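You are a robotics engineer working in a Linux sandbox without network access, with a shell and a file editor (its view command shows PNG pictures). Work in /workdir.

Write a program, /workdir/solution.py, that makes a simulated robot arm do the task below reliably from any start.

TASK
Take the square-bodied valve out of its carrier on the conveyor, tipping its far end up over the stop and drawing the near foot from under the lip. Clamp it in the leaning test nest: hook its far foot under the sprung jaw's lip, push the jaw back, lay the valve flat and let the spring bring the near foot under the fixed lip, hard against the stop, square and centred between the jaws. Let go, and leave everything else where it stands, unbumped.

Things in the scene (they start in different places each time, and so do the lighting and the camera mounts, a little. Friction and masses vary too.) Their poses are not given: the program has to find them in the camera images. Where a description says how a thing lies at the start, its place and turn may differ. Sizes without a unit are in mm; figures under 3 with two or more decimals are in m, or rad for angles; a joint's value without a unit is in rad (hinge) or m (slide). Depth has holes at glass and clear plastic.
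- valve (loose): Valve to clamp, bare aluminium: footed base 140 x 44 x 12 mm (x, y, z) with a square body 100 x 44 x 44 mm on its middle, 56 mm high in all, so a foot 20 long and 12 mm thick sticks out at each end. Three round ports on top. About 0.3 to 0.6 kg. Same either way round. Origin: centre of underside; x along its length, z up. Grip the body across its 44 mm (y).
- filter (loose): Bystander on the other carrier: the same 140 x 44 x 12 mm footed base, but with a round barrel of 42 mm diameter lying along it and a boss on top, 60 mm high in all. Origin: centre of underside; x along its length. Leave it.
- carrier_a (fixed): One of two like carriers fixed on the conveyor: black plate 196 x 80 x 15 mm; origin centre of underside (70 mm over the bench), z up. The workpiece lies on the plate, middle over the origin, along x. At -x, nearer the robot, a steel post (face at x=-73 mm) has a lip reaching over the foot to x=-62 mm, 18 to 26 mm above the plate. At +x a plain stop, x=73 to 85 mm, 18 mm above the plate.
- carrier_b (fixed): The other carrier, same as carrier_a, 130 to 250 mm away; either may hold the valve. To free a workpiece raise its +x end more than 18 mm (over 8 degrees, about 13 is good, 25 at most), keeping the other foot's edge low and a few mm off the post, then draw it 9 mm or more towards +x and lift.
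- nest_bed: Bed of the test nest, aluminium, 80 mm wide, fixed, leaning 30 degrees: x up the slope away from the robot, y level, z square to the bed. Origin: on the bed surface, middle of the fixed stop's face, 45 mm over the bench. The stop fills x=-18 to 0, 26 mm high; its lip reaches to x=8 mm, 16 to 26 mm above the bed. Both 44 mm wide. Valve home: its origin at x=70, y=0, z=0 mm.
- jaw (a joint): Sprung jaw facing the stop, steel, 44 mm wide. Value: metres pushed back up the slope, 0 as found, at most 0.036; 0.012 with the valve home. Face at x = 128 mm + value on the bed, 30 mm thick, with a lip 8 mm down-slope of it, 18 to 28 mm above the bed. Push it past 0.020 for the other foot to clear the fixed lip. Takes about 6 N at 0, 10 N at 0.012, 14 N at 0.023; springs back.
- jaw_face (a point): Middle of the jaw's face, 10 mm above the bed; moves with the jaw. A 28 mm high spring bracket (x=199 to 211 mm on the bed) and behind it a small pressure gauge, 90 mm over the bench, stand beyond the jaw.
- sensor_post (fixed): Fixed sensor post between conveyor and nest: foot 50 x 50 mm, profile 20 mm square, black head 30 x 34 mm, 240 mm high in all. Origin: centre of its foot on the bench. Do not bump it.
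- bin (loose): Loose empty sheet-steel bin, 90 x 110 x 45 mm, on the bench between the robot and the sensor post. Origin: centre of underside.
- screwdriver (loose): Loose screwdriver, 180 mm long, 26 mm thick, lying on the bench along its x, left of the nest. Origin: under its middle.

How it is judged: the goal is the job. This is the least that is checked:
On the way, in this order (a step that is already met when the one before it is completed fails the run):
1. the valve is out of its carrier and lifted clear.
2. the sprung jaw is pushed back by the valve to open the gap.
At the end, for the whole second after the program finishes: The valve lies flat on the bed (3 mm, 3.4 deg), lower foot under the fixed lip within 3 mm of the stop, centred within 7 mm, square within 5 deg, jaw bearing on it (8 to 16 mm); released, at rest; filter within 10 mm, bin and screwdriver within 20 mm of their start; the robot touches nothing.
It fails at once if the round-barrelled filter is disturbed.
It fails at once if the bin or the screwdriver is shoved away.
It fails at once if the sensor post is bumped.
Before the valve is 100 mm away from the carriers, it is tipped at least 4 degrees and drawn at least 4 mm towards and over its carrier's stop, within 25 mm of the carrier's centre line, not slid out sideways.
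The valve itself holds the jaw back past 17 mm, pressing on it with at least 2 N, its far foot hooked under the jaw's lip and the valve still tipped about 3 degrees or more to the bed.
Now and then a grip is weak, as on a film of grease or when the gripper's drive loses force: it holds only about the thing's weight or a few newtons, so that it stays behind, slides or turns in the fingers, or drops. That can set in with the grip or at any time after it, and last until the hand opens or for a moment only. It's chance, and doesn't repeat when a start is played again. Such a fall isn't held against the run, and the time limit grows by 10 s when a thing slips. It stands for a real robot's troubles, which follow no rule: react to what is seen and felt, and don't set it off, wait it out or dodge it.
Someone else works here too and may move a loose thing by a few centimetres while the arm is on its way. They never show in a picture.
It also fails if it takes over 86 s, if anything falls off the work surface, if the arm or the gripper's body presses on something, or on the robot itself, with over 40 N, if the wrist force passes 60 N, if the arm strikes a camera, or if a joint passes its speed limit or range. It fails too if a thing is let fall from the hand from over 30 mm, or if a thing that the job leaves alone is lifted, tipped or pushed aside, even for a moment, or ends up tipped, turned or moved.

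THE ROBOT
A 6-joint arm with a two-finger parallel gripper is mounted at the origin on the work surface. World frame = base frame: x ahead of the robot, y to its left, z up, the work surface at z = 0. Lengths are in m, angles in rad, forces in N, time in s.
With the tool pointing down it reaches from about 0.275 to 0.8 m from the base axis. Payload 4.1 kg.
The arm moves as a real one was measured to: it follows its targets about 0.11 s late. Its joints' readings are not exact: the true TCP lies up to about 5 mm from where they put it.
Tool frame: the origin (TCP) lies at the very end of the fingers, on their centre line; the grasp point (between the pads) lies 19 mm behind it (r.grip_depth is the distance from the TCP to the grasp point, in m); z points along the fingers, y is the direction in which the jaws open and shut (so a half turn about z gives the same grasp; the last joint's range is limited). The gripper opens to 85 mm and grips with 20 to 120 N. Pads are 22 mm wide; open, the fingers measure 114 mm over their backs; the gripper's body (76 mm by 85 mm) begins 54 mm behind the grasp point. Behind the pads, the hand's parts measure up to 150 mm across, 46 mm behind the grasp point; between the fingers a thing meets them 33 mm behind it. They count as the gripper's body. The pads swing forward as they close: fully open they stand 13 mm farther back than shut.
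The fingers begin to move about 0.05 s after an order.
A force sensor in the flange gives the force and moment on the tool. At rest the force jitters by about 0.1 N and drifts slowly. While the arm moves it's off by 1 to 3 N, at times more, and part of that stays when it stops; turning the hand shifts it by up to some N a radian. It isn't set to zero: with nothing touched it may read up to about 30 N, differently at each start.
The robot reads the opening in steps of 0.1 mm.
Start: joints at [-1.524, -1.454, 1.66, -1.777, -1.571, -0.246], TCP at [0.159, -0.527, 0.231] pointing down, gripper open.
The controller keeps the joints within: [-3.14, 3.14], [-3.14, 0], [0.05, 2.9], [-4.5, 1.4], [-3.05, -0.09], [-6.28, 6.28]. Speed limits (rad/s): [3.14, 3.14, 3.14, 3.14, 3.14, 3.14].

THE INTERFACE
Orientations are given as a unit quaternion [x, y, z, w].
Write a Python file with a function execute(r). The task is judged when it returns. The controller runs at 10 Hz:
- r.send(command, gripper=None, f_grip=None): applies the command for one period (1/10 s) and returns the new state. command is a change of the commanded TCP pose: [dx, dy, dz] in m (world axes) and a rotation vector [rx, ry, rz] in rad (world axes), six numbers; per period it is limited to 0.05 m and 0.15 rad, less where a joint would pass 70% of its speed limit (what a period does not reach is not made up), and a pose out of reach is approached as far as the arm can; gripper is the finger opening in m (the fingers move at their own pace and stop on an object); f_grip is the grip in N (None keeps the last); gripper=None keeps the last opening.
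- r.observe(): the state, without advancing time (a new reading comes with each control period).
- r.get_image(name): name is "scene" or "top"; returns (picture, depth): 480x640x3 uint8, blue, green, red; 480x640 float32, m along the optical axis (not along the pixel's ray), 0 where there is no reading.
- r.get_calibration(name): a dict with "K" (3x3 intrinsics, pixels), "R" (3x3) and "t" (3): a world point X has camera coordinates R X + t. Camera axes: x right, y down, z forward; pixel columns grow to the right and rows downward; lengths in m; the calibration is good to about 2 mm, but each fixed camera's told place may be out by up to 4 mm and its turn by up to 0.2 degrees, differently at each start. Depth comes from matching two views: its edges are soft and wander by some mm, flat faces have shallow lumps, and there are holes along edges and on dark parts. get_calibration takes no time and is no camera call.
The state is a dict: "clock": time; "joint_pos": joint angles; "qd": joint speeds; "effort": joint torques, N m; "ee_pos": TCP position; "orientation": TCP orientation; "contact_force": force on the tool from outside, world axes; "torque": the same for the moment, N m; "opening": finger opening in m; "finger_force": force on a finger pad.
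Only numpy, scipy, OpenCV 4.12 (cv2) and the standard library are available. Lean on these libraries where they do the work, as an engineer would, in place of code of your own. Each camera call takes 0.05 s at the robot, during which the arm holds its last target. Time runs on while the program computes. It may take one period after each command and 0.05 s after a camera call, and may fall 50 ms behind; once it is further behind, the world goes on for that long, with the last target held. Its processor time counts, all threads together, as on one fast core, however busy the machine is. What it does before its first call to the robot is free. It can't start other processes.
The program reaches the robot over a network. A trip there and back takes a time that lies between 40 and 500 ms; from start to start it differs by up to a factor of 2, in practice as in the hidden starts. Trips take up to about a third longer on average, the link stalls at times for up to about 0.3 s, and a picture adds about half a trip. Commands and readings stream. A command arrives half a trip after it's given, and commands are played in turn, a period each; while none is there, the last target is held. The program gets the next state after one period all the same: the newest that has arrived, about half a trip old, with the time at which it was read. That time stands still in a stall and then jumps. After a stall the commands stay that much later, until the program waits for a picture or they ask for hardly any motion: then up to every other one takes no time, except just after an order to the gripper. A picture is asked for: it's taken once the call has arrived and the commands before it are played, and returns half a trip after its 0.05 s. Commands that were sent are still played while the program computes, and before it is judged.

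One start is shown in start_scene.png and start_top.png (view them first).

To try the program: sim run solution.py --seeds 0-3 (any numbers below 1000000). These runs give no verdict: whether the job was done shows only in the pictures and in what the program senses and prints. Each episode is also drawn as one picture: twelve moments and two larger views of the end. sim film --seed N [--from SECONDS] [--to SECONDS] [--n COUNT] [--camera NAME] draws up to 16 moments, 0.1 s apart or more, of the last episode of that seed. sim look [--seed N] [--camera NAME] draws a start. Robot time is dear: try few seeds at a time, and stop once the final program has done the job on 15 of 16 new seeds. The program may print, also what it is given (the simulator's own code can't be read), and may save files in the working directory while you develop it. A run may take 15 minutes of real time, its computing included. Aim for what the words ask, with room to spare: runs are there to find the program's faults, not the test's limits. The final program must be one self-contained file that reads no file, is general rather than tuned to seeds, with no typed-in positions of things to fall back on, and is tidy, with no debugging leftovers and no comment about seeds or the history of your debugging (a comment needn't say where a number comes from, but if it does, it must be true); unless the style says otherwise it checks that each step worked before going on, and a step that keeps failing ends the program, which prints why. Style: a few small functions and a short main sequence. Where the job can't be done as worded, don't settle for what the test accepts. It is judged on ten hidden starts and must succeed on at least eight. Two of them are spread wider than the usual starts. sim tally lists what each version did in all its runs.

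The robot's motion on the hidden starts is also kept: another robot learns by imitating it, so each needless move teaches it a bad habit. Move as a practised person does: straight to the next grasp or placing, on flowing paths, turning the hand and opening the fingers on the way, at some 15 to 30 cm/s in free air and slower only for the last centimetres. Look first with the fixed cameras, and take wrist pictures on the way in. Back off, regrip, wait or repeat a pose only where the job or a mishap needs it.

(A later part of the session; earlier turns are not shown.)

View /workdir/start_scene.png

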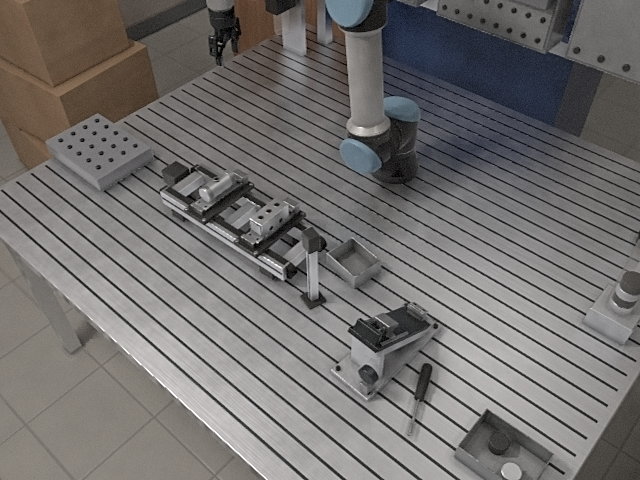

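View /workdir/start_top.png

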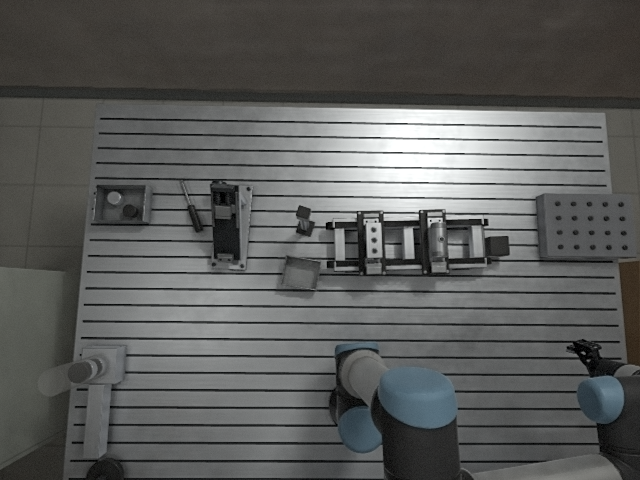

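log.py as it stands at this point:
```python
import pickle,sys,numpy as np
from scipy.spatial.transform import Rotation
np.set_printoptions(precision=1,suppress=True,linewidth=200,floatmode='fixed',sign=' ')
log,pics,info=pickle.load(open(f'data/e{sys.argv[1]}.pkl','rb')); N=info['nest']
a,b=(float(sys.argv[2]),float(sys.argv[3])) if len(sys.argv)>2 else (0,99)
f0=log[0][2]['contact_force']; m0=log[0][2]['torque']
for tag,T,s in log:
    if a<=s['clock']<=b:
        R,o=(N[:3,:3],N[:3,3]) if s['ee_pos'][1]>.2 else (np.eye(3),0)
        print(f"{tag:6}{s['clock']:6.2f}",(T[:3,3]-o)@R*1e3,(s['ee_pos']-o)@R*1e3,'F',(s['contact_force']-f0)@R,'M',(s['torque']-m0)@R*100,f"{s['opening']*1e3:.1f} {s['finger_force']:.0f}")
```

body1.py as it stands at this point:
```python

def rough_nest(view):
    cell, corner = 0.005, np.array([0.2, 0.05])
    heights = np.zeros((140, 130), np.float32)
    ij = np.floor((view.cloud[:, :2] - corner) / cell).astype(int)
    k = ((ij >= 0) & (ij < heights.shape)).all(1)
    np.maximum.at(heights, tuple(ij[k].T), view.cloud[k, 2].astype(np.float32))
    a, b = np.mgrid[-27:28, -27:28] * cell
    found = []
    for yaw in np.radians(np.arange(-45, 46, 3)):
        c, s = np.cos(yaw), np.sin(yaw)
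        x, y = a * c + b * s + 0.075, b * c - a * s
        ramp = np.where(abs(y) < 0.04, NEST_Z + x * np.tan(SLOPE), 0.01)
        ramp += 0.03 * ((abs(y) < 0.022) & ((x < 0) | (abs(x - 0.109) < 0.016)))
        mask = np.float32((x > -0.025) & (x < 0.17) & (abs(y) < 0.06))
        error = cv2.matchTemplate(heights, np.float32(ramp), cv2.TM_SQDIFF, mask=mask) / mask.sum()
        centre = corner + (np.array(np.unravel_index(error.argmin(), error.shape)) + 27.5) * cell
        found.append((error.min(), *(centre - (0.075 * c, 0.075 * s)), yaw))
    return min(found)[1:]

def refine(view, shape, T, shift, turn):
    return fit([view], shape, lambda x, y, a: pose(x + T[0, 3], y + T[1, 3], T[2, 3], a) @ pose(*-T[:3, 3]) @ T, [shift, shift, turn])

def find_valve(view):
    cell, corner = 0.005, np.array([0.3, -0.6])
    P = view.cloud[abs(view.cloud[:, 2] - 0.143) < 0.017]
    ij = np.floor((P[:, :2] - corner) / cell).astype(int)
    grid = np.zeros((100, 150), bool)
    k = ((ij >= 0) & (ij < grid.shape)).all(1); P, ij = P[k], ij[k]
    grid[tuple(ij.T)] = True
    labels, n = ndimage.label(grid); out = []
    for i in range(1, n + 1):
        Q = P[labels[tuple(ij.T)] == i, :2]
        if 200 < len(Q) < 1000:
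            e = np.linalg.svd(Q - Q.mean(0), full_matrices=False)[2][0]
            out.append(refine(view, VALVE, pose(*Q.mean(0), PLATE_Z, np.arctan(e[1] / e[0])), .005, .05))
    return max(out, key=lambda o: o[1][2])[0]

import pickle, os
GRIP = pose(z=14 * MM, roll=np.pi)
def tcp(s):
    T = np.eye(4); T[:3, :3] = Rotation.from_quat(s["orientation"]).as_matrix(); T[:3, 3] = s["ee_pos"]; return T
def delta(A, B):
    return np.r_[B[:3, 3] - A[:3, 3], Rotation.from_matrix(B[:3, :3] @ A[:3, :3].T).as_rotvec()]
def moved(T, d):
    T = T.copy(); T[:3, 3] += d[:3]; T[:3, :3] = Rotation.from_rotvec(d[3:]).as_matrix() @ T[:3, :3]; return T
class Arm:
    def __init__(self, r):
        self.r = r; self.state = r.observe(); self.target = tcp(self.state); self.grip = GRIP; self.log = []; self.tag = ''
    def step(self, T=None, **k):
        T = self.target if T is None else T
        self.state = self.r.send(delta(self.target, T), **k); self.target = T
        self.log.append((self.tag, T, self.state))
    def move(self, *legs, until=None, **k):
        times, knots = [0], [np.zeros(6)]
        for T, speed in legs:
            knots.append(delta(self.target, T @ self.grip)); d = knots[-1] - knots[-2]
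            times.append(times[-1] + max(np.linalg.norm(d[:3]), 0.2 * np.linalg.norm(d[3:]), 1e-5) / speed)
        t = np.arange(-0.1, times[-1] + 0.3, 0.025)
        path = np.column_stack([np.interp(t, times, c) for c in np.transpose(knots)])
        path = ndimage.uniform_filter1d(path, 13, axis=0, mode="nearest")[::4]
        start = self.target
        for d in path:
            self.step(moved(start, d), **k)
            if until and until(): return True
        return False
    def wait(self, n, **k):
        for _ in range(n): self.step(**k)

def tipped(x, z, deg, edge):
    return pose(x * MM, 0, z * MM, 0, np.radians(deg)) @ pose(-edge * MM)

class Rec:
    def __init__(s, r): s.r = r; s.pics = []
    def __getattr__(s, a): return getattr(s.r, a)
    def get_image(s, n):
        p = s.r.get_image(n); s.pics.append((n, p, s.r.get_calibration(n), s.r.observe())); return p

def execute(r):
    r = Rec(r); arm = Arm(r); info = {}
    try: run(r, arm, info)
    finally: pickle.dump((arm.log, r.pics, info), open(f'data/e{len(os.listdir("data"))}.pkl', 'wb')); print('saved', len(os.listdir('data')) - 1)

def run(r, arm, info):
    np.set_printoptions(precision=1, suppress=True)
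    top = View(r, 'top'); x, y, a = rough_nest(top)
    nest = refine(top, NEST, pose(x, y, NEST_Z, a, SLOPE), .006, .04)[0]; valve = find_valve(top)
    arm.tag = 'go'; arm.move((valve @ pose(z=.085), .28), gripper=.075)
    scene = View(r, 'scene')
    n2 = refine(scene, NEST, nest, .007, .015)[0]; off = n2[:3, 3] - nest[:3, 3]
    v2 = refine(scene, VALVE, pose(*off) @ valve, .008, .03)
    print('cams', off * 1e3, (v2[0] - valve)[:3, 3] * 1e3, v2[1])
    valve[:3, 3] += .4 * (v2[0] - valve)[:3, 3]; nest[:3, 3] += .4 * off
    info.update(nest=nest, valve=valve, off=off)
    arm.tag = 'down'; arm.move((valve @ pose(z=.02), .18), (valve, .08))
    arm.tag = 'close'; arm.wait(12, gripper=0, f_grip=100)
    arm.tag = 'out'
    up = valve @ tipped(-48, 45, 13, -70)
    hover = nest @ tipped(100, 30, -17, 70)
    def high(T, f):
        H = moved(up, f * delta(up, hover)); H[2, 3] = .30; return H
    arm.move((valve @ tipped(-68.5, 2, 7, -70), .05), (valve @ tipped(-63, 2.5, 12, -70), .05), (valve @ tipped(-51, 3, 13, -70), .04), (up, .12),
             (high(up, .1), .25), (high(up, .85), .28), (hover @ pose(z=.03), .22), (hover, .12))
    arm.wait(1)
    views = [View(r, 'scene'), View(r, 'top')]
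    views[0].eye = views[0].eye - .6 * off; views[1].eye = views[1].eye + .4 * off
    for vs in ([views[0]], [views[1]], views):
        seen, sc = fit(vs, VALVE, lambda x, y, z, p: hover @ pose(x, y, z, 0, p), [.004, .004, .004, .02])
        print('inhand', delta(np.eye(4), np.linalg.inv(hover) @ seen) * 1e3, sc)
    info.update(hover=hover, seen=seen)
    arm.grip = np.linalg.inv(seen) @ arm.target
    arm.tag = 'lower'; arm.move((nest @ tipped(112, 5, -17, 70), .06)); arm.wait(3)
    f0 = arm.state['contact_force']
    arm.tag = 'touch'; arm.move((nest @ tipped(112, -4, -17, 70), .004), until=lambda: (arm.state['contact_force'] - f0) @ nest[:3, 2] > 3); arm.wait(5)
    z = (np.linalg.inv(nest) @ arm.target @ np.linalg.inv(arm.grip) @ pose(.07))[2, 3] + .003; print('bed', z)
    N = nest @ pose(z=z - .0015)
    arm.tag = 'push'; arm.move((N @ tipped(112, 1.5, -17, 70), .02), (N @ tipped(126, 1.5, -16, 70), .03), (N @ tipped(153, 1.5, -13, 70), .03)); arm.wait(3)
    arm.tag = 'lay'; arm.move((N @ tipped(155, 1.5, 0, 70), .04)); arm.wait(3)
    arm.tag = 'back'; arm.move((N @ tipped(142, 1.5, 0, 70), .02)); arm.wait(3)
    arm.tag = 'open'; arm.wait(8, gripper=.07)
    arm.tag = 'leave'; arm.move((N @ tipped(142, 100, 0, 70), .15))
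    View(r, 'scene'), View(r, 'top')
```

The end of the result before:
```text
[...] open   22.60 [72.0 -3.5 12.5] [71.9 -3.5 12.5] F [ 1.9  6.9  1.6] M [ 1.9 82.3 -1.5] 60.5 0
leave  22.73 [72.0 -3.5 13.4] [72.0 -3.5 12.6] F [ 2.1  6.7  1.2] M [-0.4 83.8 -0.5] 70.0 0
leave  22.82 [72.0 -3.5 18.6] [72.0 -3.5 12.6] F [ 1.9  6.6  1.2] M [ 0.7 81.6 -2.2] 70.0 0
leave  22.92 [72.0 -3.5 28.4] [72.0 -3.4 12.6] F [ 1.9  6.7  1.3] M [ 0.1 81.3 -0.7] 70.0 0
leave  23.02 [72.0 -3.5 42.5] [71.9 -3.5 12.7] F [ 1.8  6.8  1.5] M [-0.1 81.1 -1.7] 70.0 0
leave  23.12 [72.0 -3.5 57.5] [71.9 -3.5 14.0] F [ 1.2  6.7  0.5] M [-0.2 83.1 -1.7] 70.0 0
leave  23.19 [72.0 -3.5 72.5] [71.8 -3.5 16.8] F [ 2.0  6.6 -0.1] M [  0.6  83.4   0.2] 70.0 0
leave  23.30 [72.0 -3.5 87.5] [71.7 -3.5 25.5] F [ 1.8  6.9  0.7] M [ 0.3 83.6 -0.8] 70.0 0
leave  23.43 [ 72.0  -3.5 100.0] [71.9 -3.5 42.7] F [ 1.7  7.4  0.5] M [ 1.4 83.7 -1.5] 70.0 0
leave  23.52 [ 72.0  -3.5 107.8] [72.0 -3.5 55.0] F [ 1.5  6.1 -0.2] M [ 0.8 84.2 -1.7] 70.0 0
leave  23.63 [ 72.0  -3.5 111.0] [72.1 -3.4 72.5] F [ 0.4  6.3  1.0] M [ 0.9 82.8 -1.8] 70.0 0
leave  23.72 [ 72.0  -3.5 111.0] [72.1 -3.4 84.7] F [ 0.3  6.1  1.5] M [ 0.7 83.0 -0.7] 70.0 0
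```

```bash
cd /workdir; sed -i 's/arm.wait(12, gripper=0/arm.wait(7, gripper=0/' body1.py; cat vis.py body1.py > exp.py; sim run exp.py --seeds 1; python3 log.py 13 4.8 30 | awk '$1!="leave"' | cut -c1-130
```

```text
seed 1: ran (24.23 s, 0.37 s of it while the program computed)
  peaks (forces smoothed over 0.04 s; joint_speed as a share of its limit): {'wrist_N': 27.41, 'joint_speed': 0.19}
  printed:
    cams [ 7.9 -3.7  0. ] [ 6.5 -3.3  0. ] [14.8  5.   6.4]
    inhand [ -2.3   4.4  -0.7  -0.  -19.    0. ] [10.9  3.9  4.3]
    inhand [-2.4  3.7  1.  -0.   5.2  0. ] [6.1 2.3 3.5]
    inhand [-1.8  4.8  1.2  0.  -4.   0. ] [17.5  5.7  5.6]
    bed 0.0036000000000000277
    saved 13
seed 1 drawn, picture: /workdir/pics/film_14_1.png
1 run
down    4.83 [584.6 -72.5  99.0] [584.5 -72.5 106.9] F [ 1.8  6.4  0.5] M [ 2.3 -1.7 -1.7] 75.0 0
close   4.92 [584.6 -72.5  99.0] [584.5 -72.5 102.8] F [ 1.2  6.2 -0.1] M [ 2.2  2.2  0.8] 75.0 0
close   5.03 [584.6 -72.5  99.0] [584.5 -72.5 100.0] F [ 1.6  6.1  0.4] M [ 1.0  1.1  0.2] 75.0 0
close   5.12 [584.6 -72.5  99.0] [584.6 -72.5  99.2] F [ 1.8  6.3  0.7] M [ 0.9  1.3 -0.7] 75.0 0
close   5.24 [584.6 -72.5  99.0] [584.6 -72.5  99.0] F [ 1.3  6.6  0.7] M [ 2.6  0.1  1.7] 66.9 0
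close   5.34 [584.6 -72.5  99.0] [584.7 -73.0  99.2] F [ 2.0  2.9  3.3] M [-101.3   -7.0    2.5] 52.3 2
close   5.43 [584.6 -72.5  99.0] [584.9 -72.9  99.7] F [ 1.6  3.4  1.8] M [-76.2  14.6  -0.9] 43.1 102
close   5.53 [584.6 -72.5  99.0] [584.9 -72.9  99.7] F [ 1.1  4.4  7.1] M [-65.3  23.1  -2.6] 43.1 102
out     5.64 [584.6 -72.5  99.1] [584.9 -72.9  99.6] F [ 1.0  4.6  6.9] M [-65.4  19.4  -0.8] 43.1 102
out     5.71 [584.5 -72.5  99.9] [584.9 -72.9  99.6] F [ 0.9  4.6  7.1] M [-66.2  21.7  -0.5] 43.1 102
out     5.83 [584.4 -72.5 101.3] [584.9 -72.9  99.7] F [ 0.8  4.5  7.3] M [-66.0  21.1  -1.7] 43.1 102
out     5.92 [584.3 -72.5 103.3] [585.0 -72.9  99.7] F [ 1.5  4.6  6.0] M [-66.9   6.2  -0.6] 43.1 102
out     6.03 [584.2 -72.5 105.4] [584.9 -72.9  99.7] F [ 4.1  4.3  2.5] M [-66.7 -37.1  13.4] 43.1 102
out     6.14 [584.1 -72.5 107.5] [584.7 -72.8 100.4] F [ 3.2  4.2  0.6] M [-75.2 -16.8  16.0] 43.1 102
out     6.22 [584.4 -72.5 109.5] [584.5 -72.8 101.3] F [ 2.2  5.2 -1.0] M [-55.7   6.1  11.6] 43.1 102
out     6.33 [585.0 -72.5 111.4] [584.1 -72.6 102.9] F [ 0.8  6.3 -4.2] M [-17.5  23.8   2.5] 43.1 102
out     6.43 [585.9 -72.4 113.2] [583.9 -72.4 104.8] F [ 1.9  7.3 -4.3] M [-0.9 22.1  0.4] 43.1 102
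out     6.53 [587.5 -72.3 114.8] [583.9 -72.4 106.8] F [ 1.5  6.5 -4.6] M [-1.7 30.2 -1.0] 43.1 102
out     6.62 [590.1 -72.0 115.9] [584.1 -72.4 108.7] F [ 1.7  6.6 -4.2] M [-2.2 36.3 -1.1] 43.1 102
out     6.72 [593.5 -71.7 116.9] [584.6 -72.4 110.5] F [ 0.4  5.5 -4.1] M [-2.6 42.6  0.3] 43.1 102
out     6.84 [596.6 -71.5 120.4] [585.7 -72.3 112.7] F [ 0.4  6.9 -5.1] M [-3.5 54.4 -0.4] 43.1 102
out     6.94 [598.8 -71.3 127.4] [587.4 -72.1 114.2] F [ 0.7  6.8 -3.9] M [-4.9 57.4 -1.4] 43.1 102
out     7.04 [600.1 -71.2 138.0] [589.9 -71.9 115.4] F [ 0.6  6.3 -4.2] M [-4.2 63.8  0.5] 43.1 102
out     7.08 [600.6 -70.4 151.2] [591.2 -71.8 115.8] F [ 0.2  6.0 -3.7] M [-5.3 62.2 -2.2] 43.1 102
out     7.22 [600.4 -67.7 168.2] [595.3 -71.4 119.3] F [ 0.5  6.6 -4.8] M [-5.3 63.0 -1.0] 43.1 102
out     7.34 [599.3 -63.1 188.8] [598.2 -71.2 127.5] F [-0.0  6.3 -4.4] M [-5.0 65.0 -0.7] 43.1 102
out     7.42 [597.5 -56.8 212.6] [599.4 -71.0 135.9] F [ 0.1  6.0 -4.7] M [-7.0 64.9 -1.6] 43.1 102
out     7.53 [595.6 -50.4 236.7] [600.1 -70.3 148.8] F [-0.1  5.4 -5.0] M [-11.1  65.3  -2.1] 43.1 102
out     7.62 [593.8 -43.9 260.8] [600.1 -67.9 165.1] F [ 0.2  5.6 -5.2] M [-11.2  65.5  -2.6] 43.1 102
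out     7.73 [591.7 -36.9 284.2] [599.1 -63.2 186.9] F [ 0.2  5.3 -3.3] M [-9.9 64.9 -1.2] 43.1 102
out     7.83 [588.2 -24.6 301.4] [597.8 -57.9 208.0] F [-0.5  7.7 -2.5] M [-6.7 63.9 -0.3] 43.1 102
out     7.92 [582.8  -6.0 311.2] [596.0 -51.5 232.0] F [ 0.1  5.2 -3.1] M [-3.7 63.8 -1.8] 43.1 102
out     8.03 [ 575.6   18.8  313.6] [594.2 -45.0 256.0] F [-0.1  7.7 -3.4] M [-7.3 64.2 -1.8] 43.1 102
out     8.14 [ 567.9   45.7  313.6] [591.6 -36.0 282.4] F [ 1.2  5.8 -2.3] M [-16.2  56.3  -4.0] 43.1 102
out     8.23 [ 560.1   72.6  313.6] [588.4 -24.7 298.2] F [ 0.5  5.9 -3.4] M [-23.0  51.9  -5.3] 43.1 102
out     8.33 [ 552.3   99.5  313.6] [583.1  -6.5 308.6] F [ 0.6  4.6 -2.3] M [-23.0  54.3  -5.5] 43.1 102
out     8.43 [ 544.5  126.4  313.6] [ 576.3   17.2  312.3] F [ 1.3  6.0 -3.2] M [-14.9  59.4  -4.1] 43.1 102
out     8.53 [ 536.8  153.3  313.6] [ 569.3   41.2  313.0] F [ 0.2  6.1 -4.3] M [-9.0 63.5 -1.1] 43.1 102
out     8.62 [ 529.0  180.2  313.6] [ 561.5   68.1  313.1] F [ 1.1  7.2 -3.6] M [-8.8 62.3 -1.9] 43.1 102
out     8.74 [ 521.2  207.1  313.6] [ 552.5   99.4  313.1] F [ 0.9  5.4 -4.4] M [-9.4 60.8 -0.9] 43.1 102
out     8.84 [ 513.5  234.0  313.6] [ 544.7  126.3  313.2] F [ 1.2  4.9 -3.0] M [-10.9  62.5  -2.5] 43.1 102
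out     8.94 [ 506.3  258.3  310.9] [ 536.9  153.2  313.1] F [-0.6  6.4 -4.8] M [-11.3  63.2  -0.7] 43.1 102
out     9.04 [ 500.6  276.6  301.9] [ 529.2  180.1  313.1] F [ 1.1  5.8 -4.5] M [-11.7  61.6  -0.8] 43.1 102
out     9.13 [119.6 -54.3 209.9] [ 133.1 -142.4  232.7] F [ 0.2  6.3 -3.5] M [ 4.8 62.9 -3.8] 43.1 102
out     9.22 [108.9 -46.0 192.8] [ 133.2 -117.1  232.4] F [ 1.9  6.3 -4.4] M [ 9.3 61.5 -5.6] 43.1 102
out     9.33 [ 98.0 -38.1 175.5] [131.8 -89.9 229.6] F [ 0.7  6.6 -2.8] M [18.2 58.4 -7.4] 43.1 102
out     9.44 [ 87.1 -30.1 158.1] [126.9 -68.8 221.5] F [ 1.1  7.3 -2.1] M [15.3 55.4 -7.2] 43.1 102
out     9.53 [ 76.2 -22.1 140.7] [119.7 -56.4 209.9] F [-0.1  7.7 -3.0] M [17.5 58.5 -6.5] 43.1 102
out     9.59 [ 65.3 -14.1 123.4] [113.9 -50.6 200.7] F [ 0.8  7.3 -2.9] M [ 8.6 61.3 -3.5] 43.1 102
out     9.74 [ 55.2  -7.1 106.6] [ 97.8 -38.1 175.1] F [ 1.2  5.9 -3.3] M [ 2.0 62.2 -2.0] 43.1 102
out     9.83 [47.3 -2.4 91.7] [ 87.8 -30.8 159.2] F [ 0.8  5.8 -3.7] M [ 0.1 62.1 -1.5] 43.1 102
out     9.94 [41.9 -0.2 78.8] [ 76.0 -22.1 140.4] F [-0.2  6.3 -4.5] M [ 2.1 62.1 -3.4] 43.1 102
out    10.03 [ 39.1   0.0  70.2] [ 66.0 -15.0 124.6] F [ 0.5  6.0 -4.3] M [ 3.8 61.9 -1.3] 43.1 102
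out    10.14 [ 37.6   0.0  65.3] [ 55.3  -7.6 106.7] F [ 1.0  5.6 -3.8] M [ 6.4 65.4 -2.1] 43.1 102
out    10.23 [ 37.2   0.0  63.9] [47.9 -3.3 93.0] F [ 0.4  6.7 -3.0] M [ 8.0 68.8 -2.6] 43.1 102
out    10.32 [ 37.2   0.0  63.9] [43.0 -1.0 82.2] F [ 0.2  5.9 -4.7] M [ 8.2 68.4 -4.1] 43.1 102
out    10.39 [ 37.2   0.0  63.9] [40.1 -0.3 74.6] F [-0.1  6.6 -4.6] M [ 3.5 62.6 -2.1] 43.1 102
lower  11.53 [37.3 -0.1 63.5] [36.6 -0.0 63.6] F [ 0.4  6.3 -4.1] M [ 2.2 65.6 -4.2] 43.1 102
lower  11.61 [38.2 -0.4 61.7] [36.6 -0.0 63.6] F [ 0.1  6.6 -3.9] M [ 2.2 63.0 -2.8] 43.1 102
lower  11.72 [40.0 -1.0 58.3] [36.6 -0.0 63.6] F [ 0.3  6.4 -3.9] M [ 0.2 62.4 -0.6] 43.1 102
lower  11.81 [42.5 -1.9 53.3] [36.7 -0.1 63.5] F [-0.1  6.5 -4.1] M [ 1.3 63.4 -1.7] 43.1 102
lower  11.93 [45.1 -2.9 48.0] [37.3 -0.2 62.4] F [ 0.2  6.1 -3.6] M [ 3.1 66.7 -1.3] 43.1 102
lower  12.03 [47.7 -3.8 42.9] [38.4 -0.6 60.1] F [ 0.2  5.9 -4.0] M [ 1.0 66.3 -0.9] 43.1 102
lower  12.13 [49.4 -4.4 39.4] [40.6 -1.4 55.8] F [-0.4  6.7 -4.0] M [ 0.8 64.4 -1.7] 43.1 102
lower  12.23 [50.4 -4.8 37.5] [43.1 -2.3 50.8] F [-0.2  7.7 -3.3] M [ 3.0 61.4 -0.9] 43.1 102
lower  12.33 [50.6 -4.8 37.1] [45.6 -3.3 45.7] F [ 0.3  5.7 -4.1] M [ 1.1 59.1 -1.7] 43.1 102
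lower  12.43 [50.6 -4.8 37.1] [47.6 -4.0 41.6] F [ 0.1  6.5 -3.2] M [ 3.0 58.0 -0.1] 43.1 102
lower  12.51 [50.6 -4.8 37.1] [48.9 -4.5 39.1] F [ 0.3  7.1 -2.9] M [ 0.8 58.9 -0.2] 43.1 102
lower  12.57 [50.6 -4.8 37.1] [49.5 -4.7 37.8] F [ 0.5  7.0 -3.5] M [  1.3  55.8   1.3] 43.1 102
lower  12.70 [50.6 -4.8 37.1] [49.9 -4.9 36.9] F [ 0.2  7.2 -3.1] M [ 0.0 60.3 -1.7] 43.1 102
touch  12.78 [50.6 -4.8 37.1] [50.0 -4.9 36.8] F [-0.0  7.2 -3.5] M [ 1.7 61.6 -1.2] 43.1 102
touch  12.93 [50.6 -4.8 36.9] [50.0 -4.9 36.8] F [-0.1  6.9 -3.3] M [ 1.9 61.8 -1.0] 43.1 102
touch  13.03 [50.6 -4.8 36.7] [50.0 -4.9 36.8] F [-0.1  7.4 -3.2] M [ 2.3 61.0 -1.5] 43.1 102
touch  13.13 [50.6 -4.8 36.3] [50.0 -4.9 36.8] F [ 0.0  6.9 -3.0] M [  1.9  61.6   0.4] 43.1 102
touch  13.23 [50.6 -4.8 35.9] [50.1 -4.9 36.7] F [-0.0  7.1 -3.2] M [ 1.5 61.4 -0.6] 43.1 102
touch  13.33 [50.6 -4.8 35.5] [50.0 -4.9 36.6] F [ 0.1  7.3 -3.3] M [ 0.2 61.0 -1.2] 43.1 102
touch  13.41 [50.6 -4.8 35.1] [50.0 -4.9 36.3] F [-0.2  6.8 -3.4] M [ 2.3 60.5 -1.7] 43.1 102
touch  13.49 [50.6 -4.8 34.7] [50.0 -4.8 36.0] F [ 0.2  7.1 -3.4] M [ 1.8 61.7 -0.1] 43.1 102
touch  13.62 [50.6 -4.8 34.3] [50.0 -4.9 35.5] F [-0.0  6.9 -3.7] M [ 2.1 60.3 -0.1] 43.1 102
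touch  13.69 [50.6 -4.8 33.9] [50.0 -4.9 35.2] F [ 0.3  7.0 -3.7] M [  1.2  60.3   0.3] 43.1 102
touch  13.82 [50.6 -4.8 33.5] [50.0 -4.9 34.7] F [ 0.2  6.9 -4.2] M [ 1.2 60.9 -0.9] 43.1 102
touch  13.93 [50.6 -4.8 33.1] [50.0 -4.9 34.3] F [ 0.0  7.3 -3.9] M [ 2.2 60.6 -0.9] 43.1 102
touch  14.03 [50.6 -4.8 32.7] [50.0 -4.9 33.9] F [-1.6  6.4 -0.0] M [ -8.1 119.7  -1.6] 43.1 102
touch  14.13 [50.6 -4.8 32.7] [50.0 -4.8 33.7] F [-5.0  6.3  7.1] M [-29.7 223.7   0.3] 43.1 102
touch  14.22 [50.6 -4.8 32.7] [49.9 -4.8 33.5] F [-6.7  5.6 11.4] M [-43.2 292.1   2.4] 43.1 103
touch  14.30 [50.6 -4.8 32.7] [49.9 -4.8 33.4] F [-9.1  5.0 16.4] M [-61.0 369.0   2.6] 43.1 103
touch  14.43 [50.6 -4.8 32.7] [49.8 -4.8 33.2] F [-12.1   4.1  22.5] M [-83.8 465.0   5.3] 43.1 104
touch  14.50 [50.6 -4.8 32.7] [49.9 -4.8 33.2] F [-12.6   4.4  22.9] M [-87.3 472.1   5.9] 43.1 104
push   14.62 [50.6 -4.8 32.8] [49.9 -4.8 33.2] F [-12.6   4.2  23.0] M [-88.6 474.6   5.3] 43.1 104
push   14.73 [50.6 -4.8 33.5] [49.8 -4.8 33.2] F [-12.6   4.4  23.0] M [-87.3 474.8   5.9] 43.1 104
push   14.82 [51.2 -4.8 34.4] [49.8 -4.8 33.2] F [-12.7   3.8  23.0] M [-88.3 474.3   5.6] 43.1 104
push   14.93 [52.7 -4.8 35.2] [49.9 -4.8 33.2] F [-12.1   4.4  22.3] M [-85.9 459.6   3.8] 43.1 104
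push   15.01 [55.1 -4.8 35.3] [49.9 -4.8 33.3] F [-10.3   4.1  18.3] M [-75.5 398.8   4.2] 43.1 104
push   15.07 [58.1 -4.8 35.1] [49.9 -4.8 33.5] F [-7.1  5.2 11.1] M [-54.8 297.1   3.3] 43.1 104
push   15.22 [61.1 -4.8 34.9] [50.7 -4.8 34.2] F [-0.7  6.9 -4.3] M [ 0.2 65.1 -1.6] 43.1 102
push   15.33 [64.0 -4.8 34.6] [52.5 -4.9 34.8] F [-0.7  6.4 -4.6] M [ 2.0 66.1 -2.0] 43.1 102
push   15.40 [67.0 -4.8 34.2] [54.0 -4.9 35.0] F [-0.0  6.6 -4.3] M [ 3.2 66.5 -1.9] 43.1 102
push   15.52 [70.0 -4.8 33.9] [57.3 -4.8 34.8] F [-0.3  6.7 -4.2] M [ 0.9 65.7 -1.7] 43.1 102
push   15.60 [73.0 -4.8 33.5] [59.7 -4.9 34.6] F [-1.0  6.3 -4.1] M [ 0.2 66.1 -1.9] 43.1 102
push   15.72 [75.9 -4.8 33.1] [63.4 -4.9 34.3] F [-4.5  6.4 -1.7] M [ -3.4 193.6  -9.9] 43.1 102
push   15.82 [78.9 -4.8 32.7] [65.5 -4.8 33.8] F [-7.6  6.7 -1.1] M [-15.1 263.1 -10.9] 43.1 102
push   15.89 [81.9 -4.8 32.3] [67.3 -4.8 33.5] F [-8.6  6.1 -0.4] M [-21.4 281.4 -10.1] 43.1 102
push   16.03 [84.9 -4.8 31.9] [71.3 -4.9 32.9] F [-10.2   5.6   1.4] M [-29.2 322.0 -11.3] 43.1 102
push   16.13 [87.3 -4.8 31.6] [74.1 -4.8 32.5] F [-11.1   5.4   1.0] M [-31.8 352.4 -14.3] 43.1 102
push   16.23 [88.9 -4.8 31.4] [77.0 -4.8 32.1] F [-11.5   5.7   2.1] M [-39.2 382.6 -14.8] 43.1 102
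push   16.32 [89.5 -4.8 31.3] [79.3 -4.8 31.7] F [-11.6   5.9   1.7] M [-39.1 407.6 -15.7] 43.1 102
push   16.38 [89.5 -4.8 31.3] [81.0 -4.8 31.5] F [-12.6   4.8   2.9] M [-44.3 424.2 -15.4] 43.1 102
push   16.53 [89.5 -4.8 31.3] [84.8 -4.8 30.9] F [-14.3   5.7   2.4] M [-43.4 460.5 -17.1] 43.1 102
push   16.63 [89.5 -4.8 31.3] [86.3 -4.8 30.7] F [-14.4   5.3   2.9] M [-48.9 471.4 -17.8] 43.1 102
push   16.73 [89.5 -4.8 31.3] [86.9 -4.9 30.6] F [-14.6   5.0   3.7] M [-51.9 477.7 -18.1] 43.1 102
lay    16.81 [89.5 -4.8 31.3] [87.1 -4.9 30.6] F [-14.8   5.3   3.7] M [-51.2 479.2 -19.6] 43.1 102
lay    16.93 [89.4 -4.8 30.8] [87.1 -4.8 30.5] F [-15.1   5.1   3.5] M [-51.8 480.7 -18.9] 43.1 102
lay    17.03 [89.3 -4.8 29.9] [87.1 -4.8 30.6] F [-14.7   4.8   3.6] M [-52.7 480.3 -18.4] 43.1 102
lay    17.10 [89.0 -4.8 28.7] [87.1 -4.8 30.5] F [-14.9   5.3   3.6] M [-51.7 479.8 -18.7] 43.1 102
lay    17.23 [88.8 -4.8 27.4] [87.1 -4.8 30.4] F [-14.6   5.3   3.4] M [-44.4 480.1 -18.5] 43.1 102
lay    17.32 [88.6 -4.8 26.1] [87.0 -4.8 29.9] F [-15.1   5.5   2.6] M [-36.1 480.8 -19.5] 43.1 102
lay    17.43 [88.3 -4.8 24.7] [86.9 -4.8 29.0] F [-14.7   5.4   2.9] M [-37.3 484.7 -19.2] 43.1 102
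lay    17.49 [88.1 -4.8 23.4] [86.7 -4.8 28.3] F [-14.2   5.1   2.6] M [-38.5 485.4 -20.6] 43.1 102
lay    17.63 [87.9 -4.8 22.1] [86.4 -4.8 26.4] F [-14.8   5.6   2.6] M [-37.9 489.8 -21.8] 43.1 102
lay    17.73 [87.7 -4.8 20.8] [86.1 -4.8 25.0] F [-14.1   6.0   2.0] M [-37.4 488.2 -23.2] 43.1 102
lay    17.80 [87.4 -4.8 19.4] [85.9 -4.8 24.2] F [-14.3   6.0   2.1] M [-36.3 482.3 -22.2] 43.1 102
lay    17.88 [87.2 -4.8 18.1] [85.8 -4.8 23.1] F [-13.5   5.4   1.2] M [-33.6 476.0 -22.8] 43.1 102
lay    18.02 [87.0 -4.8 17.1] [85.4 -4.8 21.1] F [-13.9   5.9   0.2] M [-31.1 480.5 -24.8] 43.1 102
lay    18.12 [86.9 -4.8 16.5] [85.1 -4.8 19.7] F [-13.6   5.3   0.1] M [-27.7 484.2 -26.2] 43.1 102
lay    18.23 [86.9 -4.8 16.3] [84.8 -4.8 18.2] F [-13.9   5.5  -0.2] M [-25.5 487.6 -26.0] 43.1 102
lay    18.32 [86.9 -4.8 16.3] [84.6 -4.8 17.0] F [-13.8   5.7  -0.7] M [-24.5 492.8 -28.1] 43.1 102
lay    18.42 [86.9 -4.8 16.3] [84.3 -4.8 16.0] F [-14.3   5.8  -0.9] M [-21.2 496.8 -27.6] 43.1 102
lay    18.51 [86.9 -4.8 16.3] [84.2 -4.8 15.3] F [-14.5   6.0  -1.1] M [-22.1 499.6 -28.8] 43.1 102
lay    18.63 [86.9 -4.8 16.3] [84.1 -4.8 15.0] F [-13.8   6.2  -1.7] M [-18.1 498.9 -29.2] 43.1 102
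back   18.73 [86.8 -4.8 16.3] [84.1 -4.8 15.0] F [-14.3   5.9  -1.7] M [-18.0 504.8 -28.1] 43.1 102
back   18.82 [86.1 -4.8 16.3] [84.2 -4.8 15.0] F [-14.0   5.7  -1.6] M [-19.0 507.3 -27.5] 43.1 102
back   18.93 [84.8 -4.8 16.3] [84.1 -4.8 15.0] F [-14.2   5.9  -1.4] M [-18.2 505.9 -30.4] 43.1 102
back   19.02 [82.9 -4.8 16.3] [84.1 -4.8 15.0] F [-13.9   5.8  -1.5] M [-16.5 500.4 -28.6] 43.1 102
back   19.10 [80.9 -4.8 16.3] [84.0 -4.8 15.0] F [-13.7   6.2  -2.2] M [-16.8 498.3 -27.7] 43.1 102
back   19.23 [78.9 -4.8 16.3] [83.2 -4.8 15.0] F [-13.2   5.4  -2.7] M [-15.2 490.4 -26.6] 43.1 102
back   19.32 [76.9 -4.8 16.3] [82.1 -4.8 15.0] F [-12.9   5.7  -3.1] M [-11.0 482.3 -25.8] 43.1 102
back   19.42 [75.3 -4.8 16.3] [80.5 -4.8 15.0] F [-12.2   6.0  -3.9] M [ -7.5 470.5 -23.9] 43.1 102
back   19.48 [74.3 -4.8 16.3] [79.2 -4.8 15.0] F [-12.2   5.4  -4.1] M [ -5.7 462.7 -22.1] 43.1 102
back   19.63 [73.9 -4.8 16.3] [76.3 -4.8 15.0] F [-11.2   6.4  -5.2] M [  1.9 441.4 -18.5] 43.1 102
back   19.72 [73.9 -4.8 16.3] [74.7 -4.8 15.0] F [-10.9   6.8  -5.2] M [  6.0 430.7 -18.2] 43.1 102
back   19.83 [73.9 -4.8 16.3] [73.0 -4.8 15.0] F [-5.9  6.8 -8.7] M [ 21.9 310.1 -20.1] 42.9 103
back   19.93 [73.9 -4.8 16.3] [72.7 -4.8 15.3] F [ -3.0   7.0 -10.1] M [ 25.2 209.9 -28.9] 42.9 103
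back   20.02 [73.9 -4.8 16.3] [72.6 -4.8 15.4] F [ -1.1   7.5 -10.8] M [ 31.5 155.2 -34.3] 42.9 103
open   20.13 [73.9 -4.8 16.3] [72.6 -4.9 15.5] F [ -0.6   7.3 -11.1] M [ 34.7 142.2 -34.0] 42.9 103
open   20.23 [73.9 -4.8 16.3] [72.6 -4.8 15.5] F [ -0.5   7.7 -11.6] M [ 35.8 139.9 -34.7] 42.9 103
open   20.31 [73.9 -4.8 16.3] [72.7 -4.8 15.5] F [ -0.5   7.5 -11.3] M [ 36.0 140.8 -33.8] 42.9 103
open   20.42 [73.9 -4.8 16.3] [72.9 -4.9 15.6] F [ 1.7  6.5  1.2] M [-0.6 79.3 -1.8] 46.5 0
open   20.52 [73.9 -4.8 16.3] [73.8 -4.8 16.3] F [ 1.2  6.3  1.1] M [-0.0 80.2 -2.2] 61.0 0
open   20.63 [73.9 -4.8 16.3] [73.9 -4.8 16.4] F [ 1.5  6.0  1.0] M [-0.4 80.4 -2.1] 69.9 0
open   20.73 [73.9 -4.8 16.3] [73.9 -4.8 16.4] F [ 1.2  5.9  1.2] M [-0.4 81.2 -1.5] 70.0 0
open   20.83 [73.9 -4.8 16.3] [73.9 -4.9 16.4] F [ 1.3  5.7  1.2] M [-0.3 81.1 -1.0] 70.0 0
```

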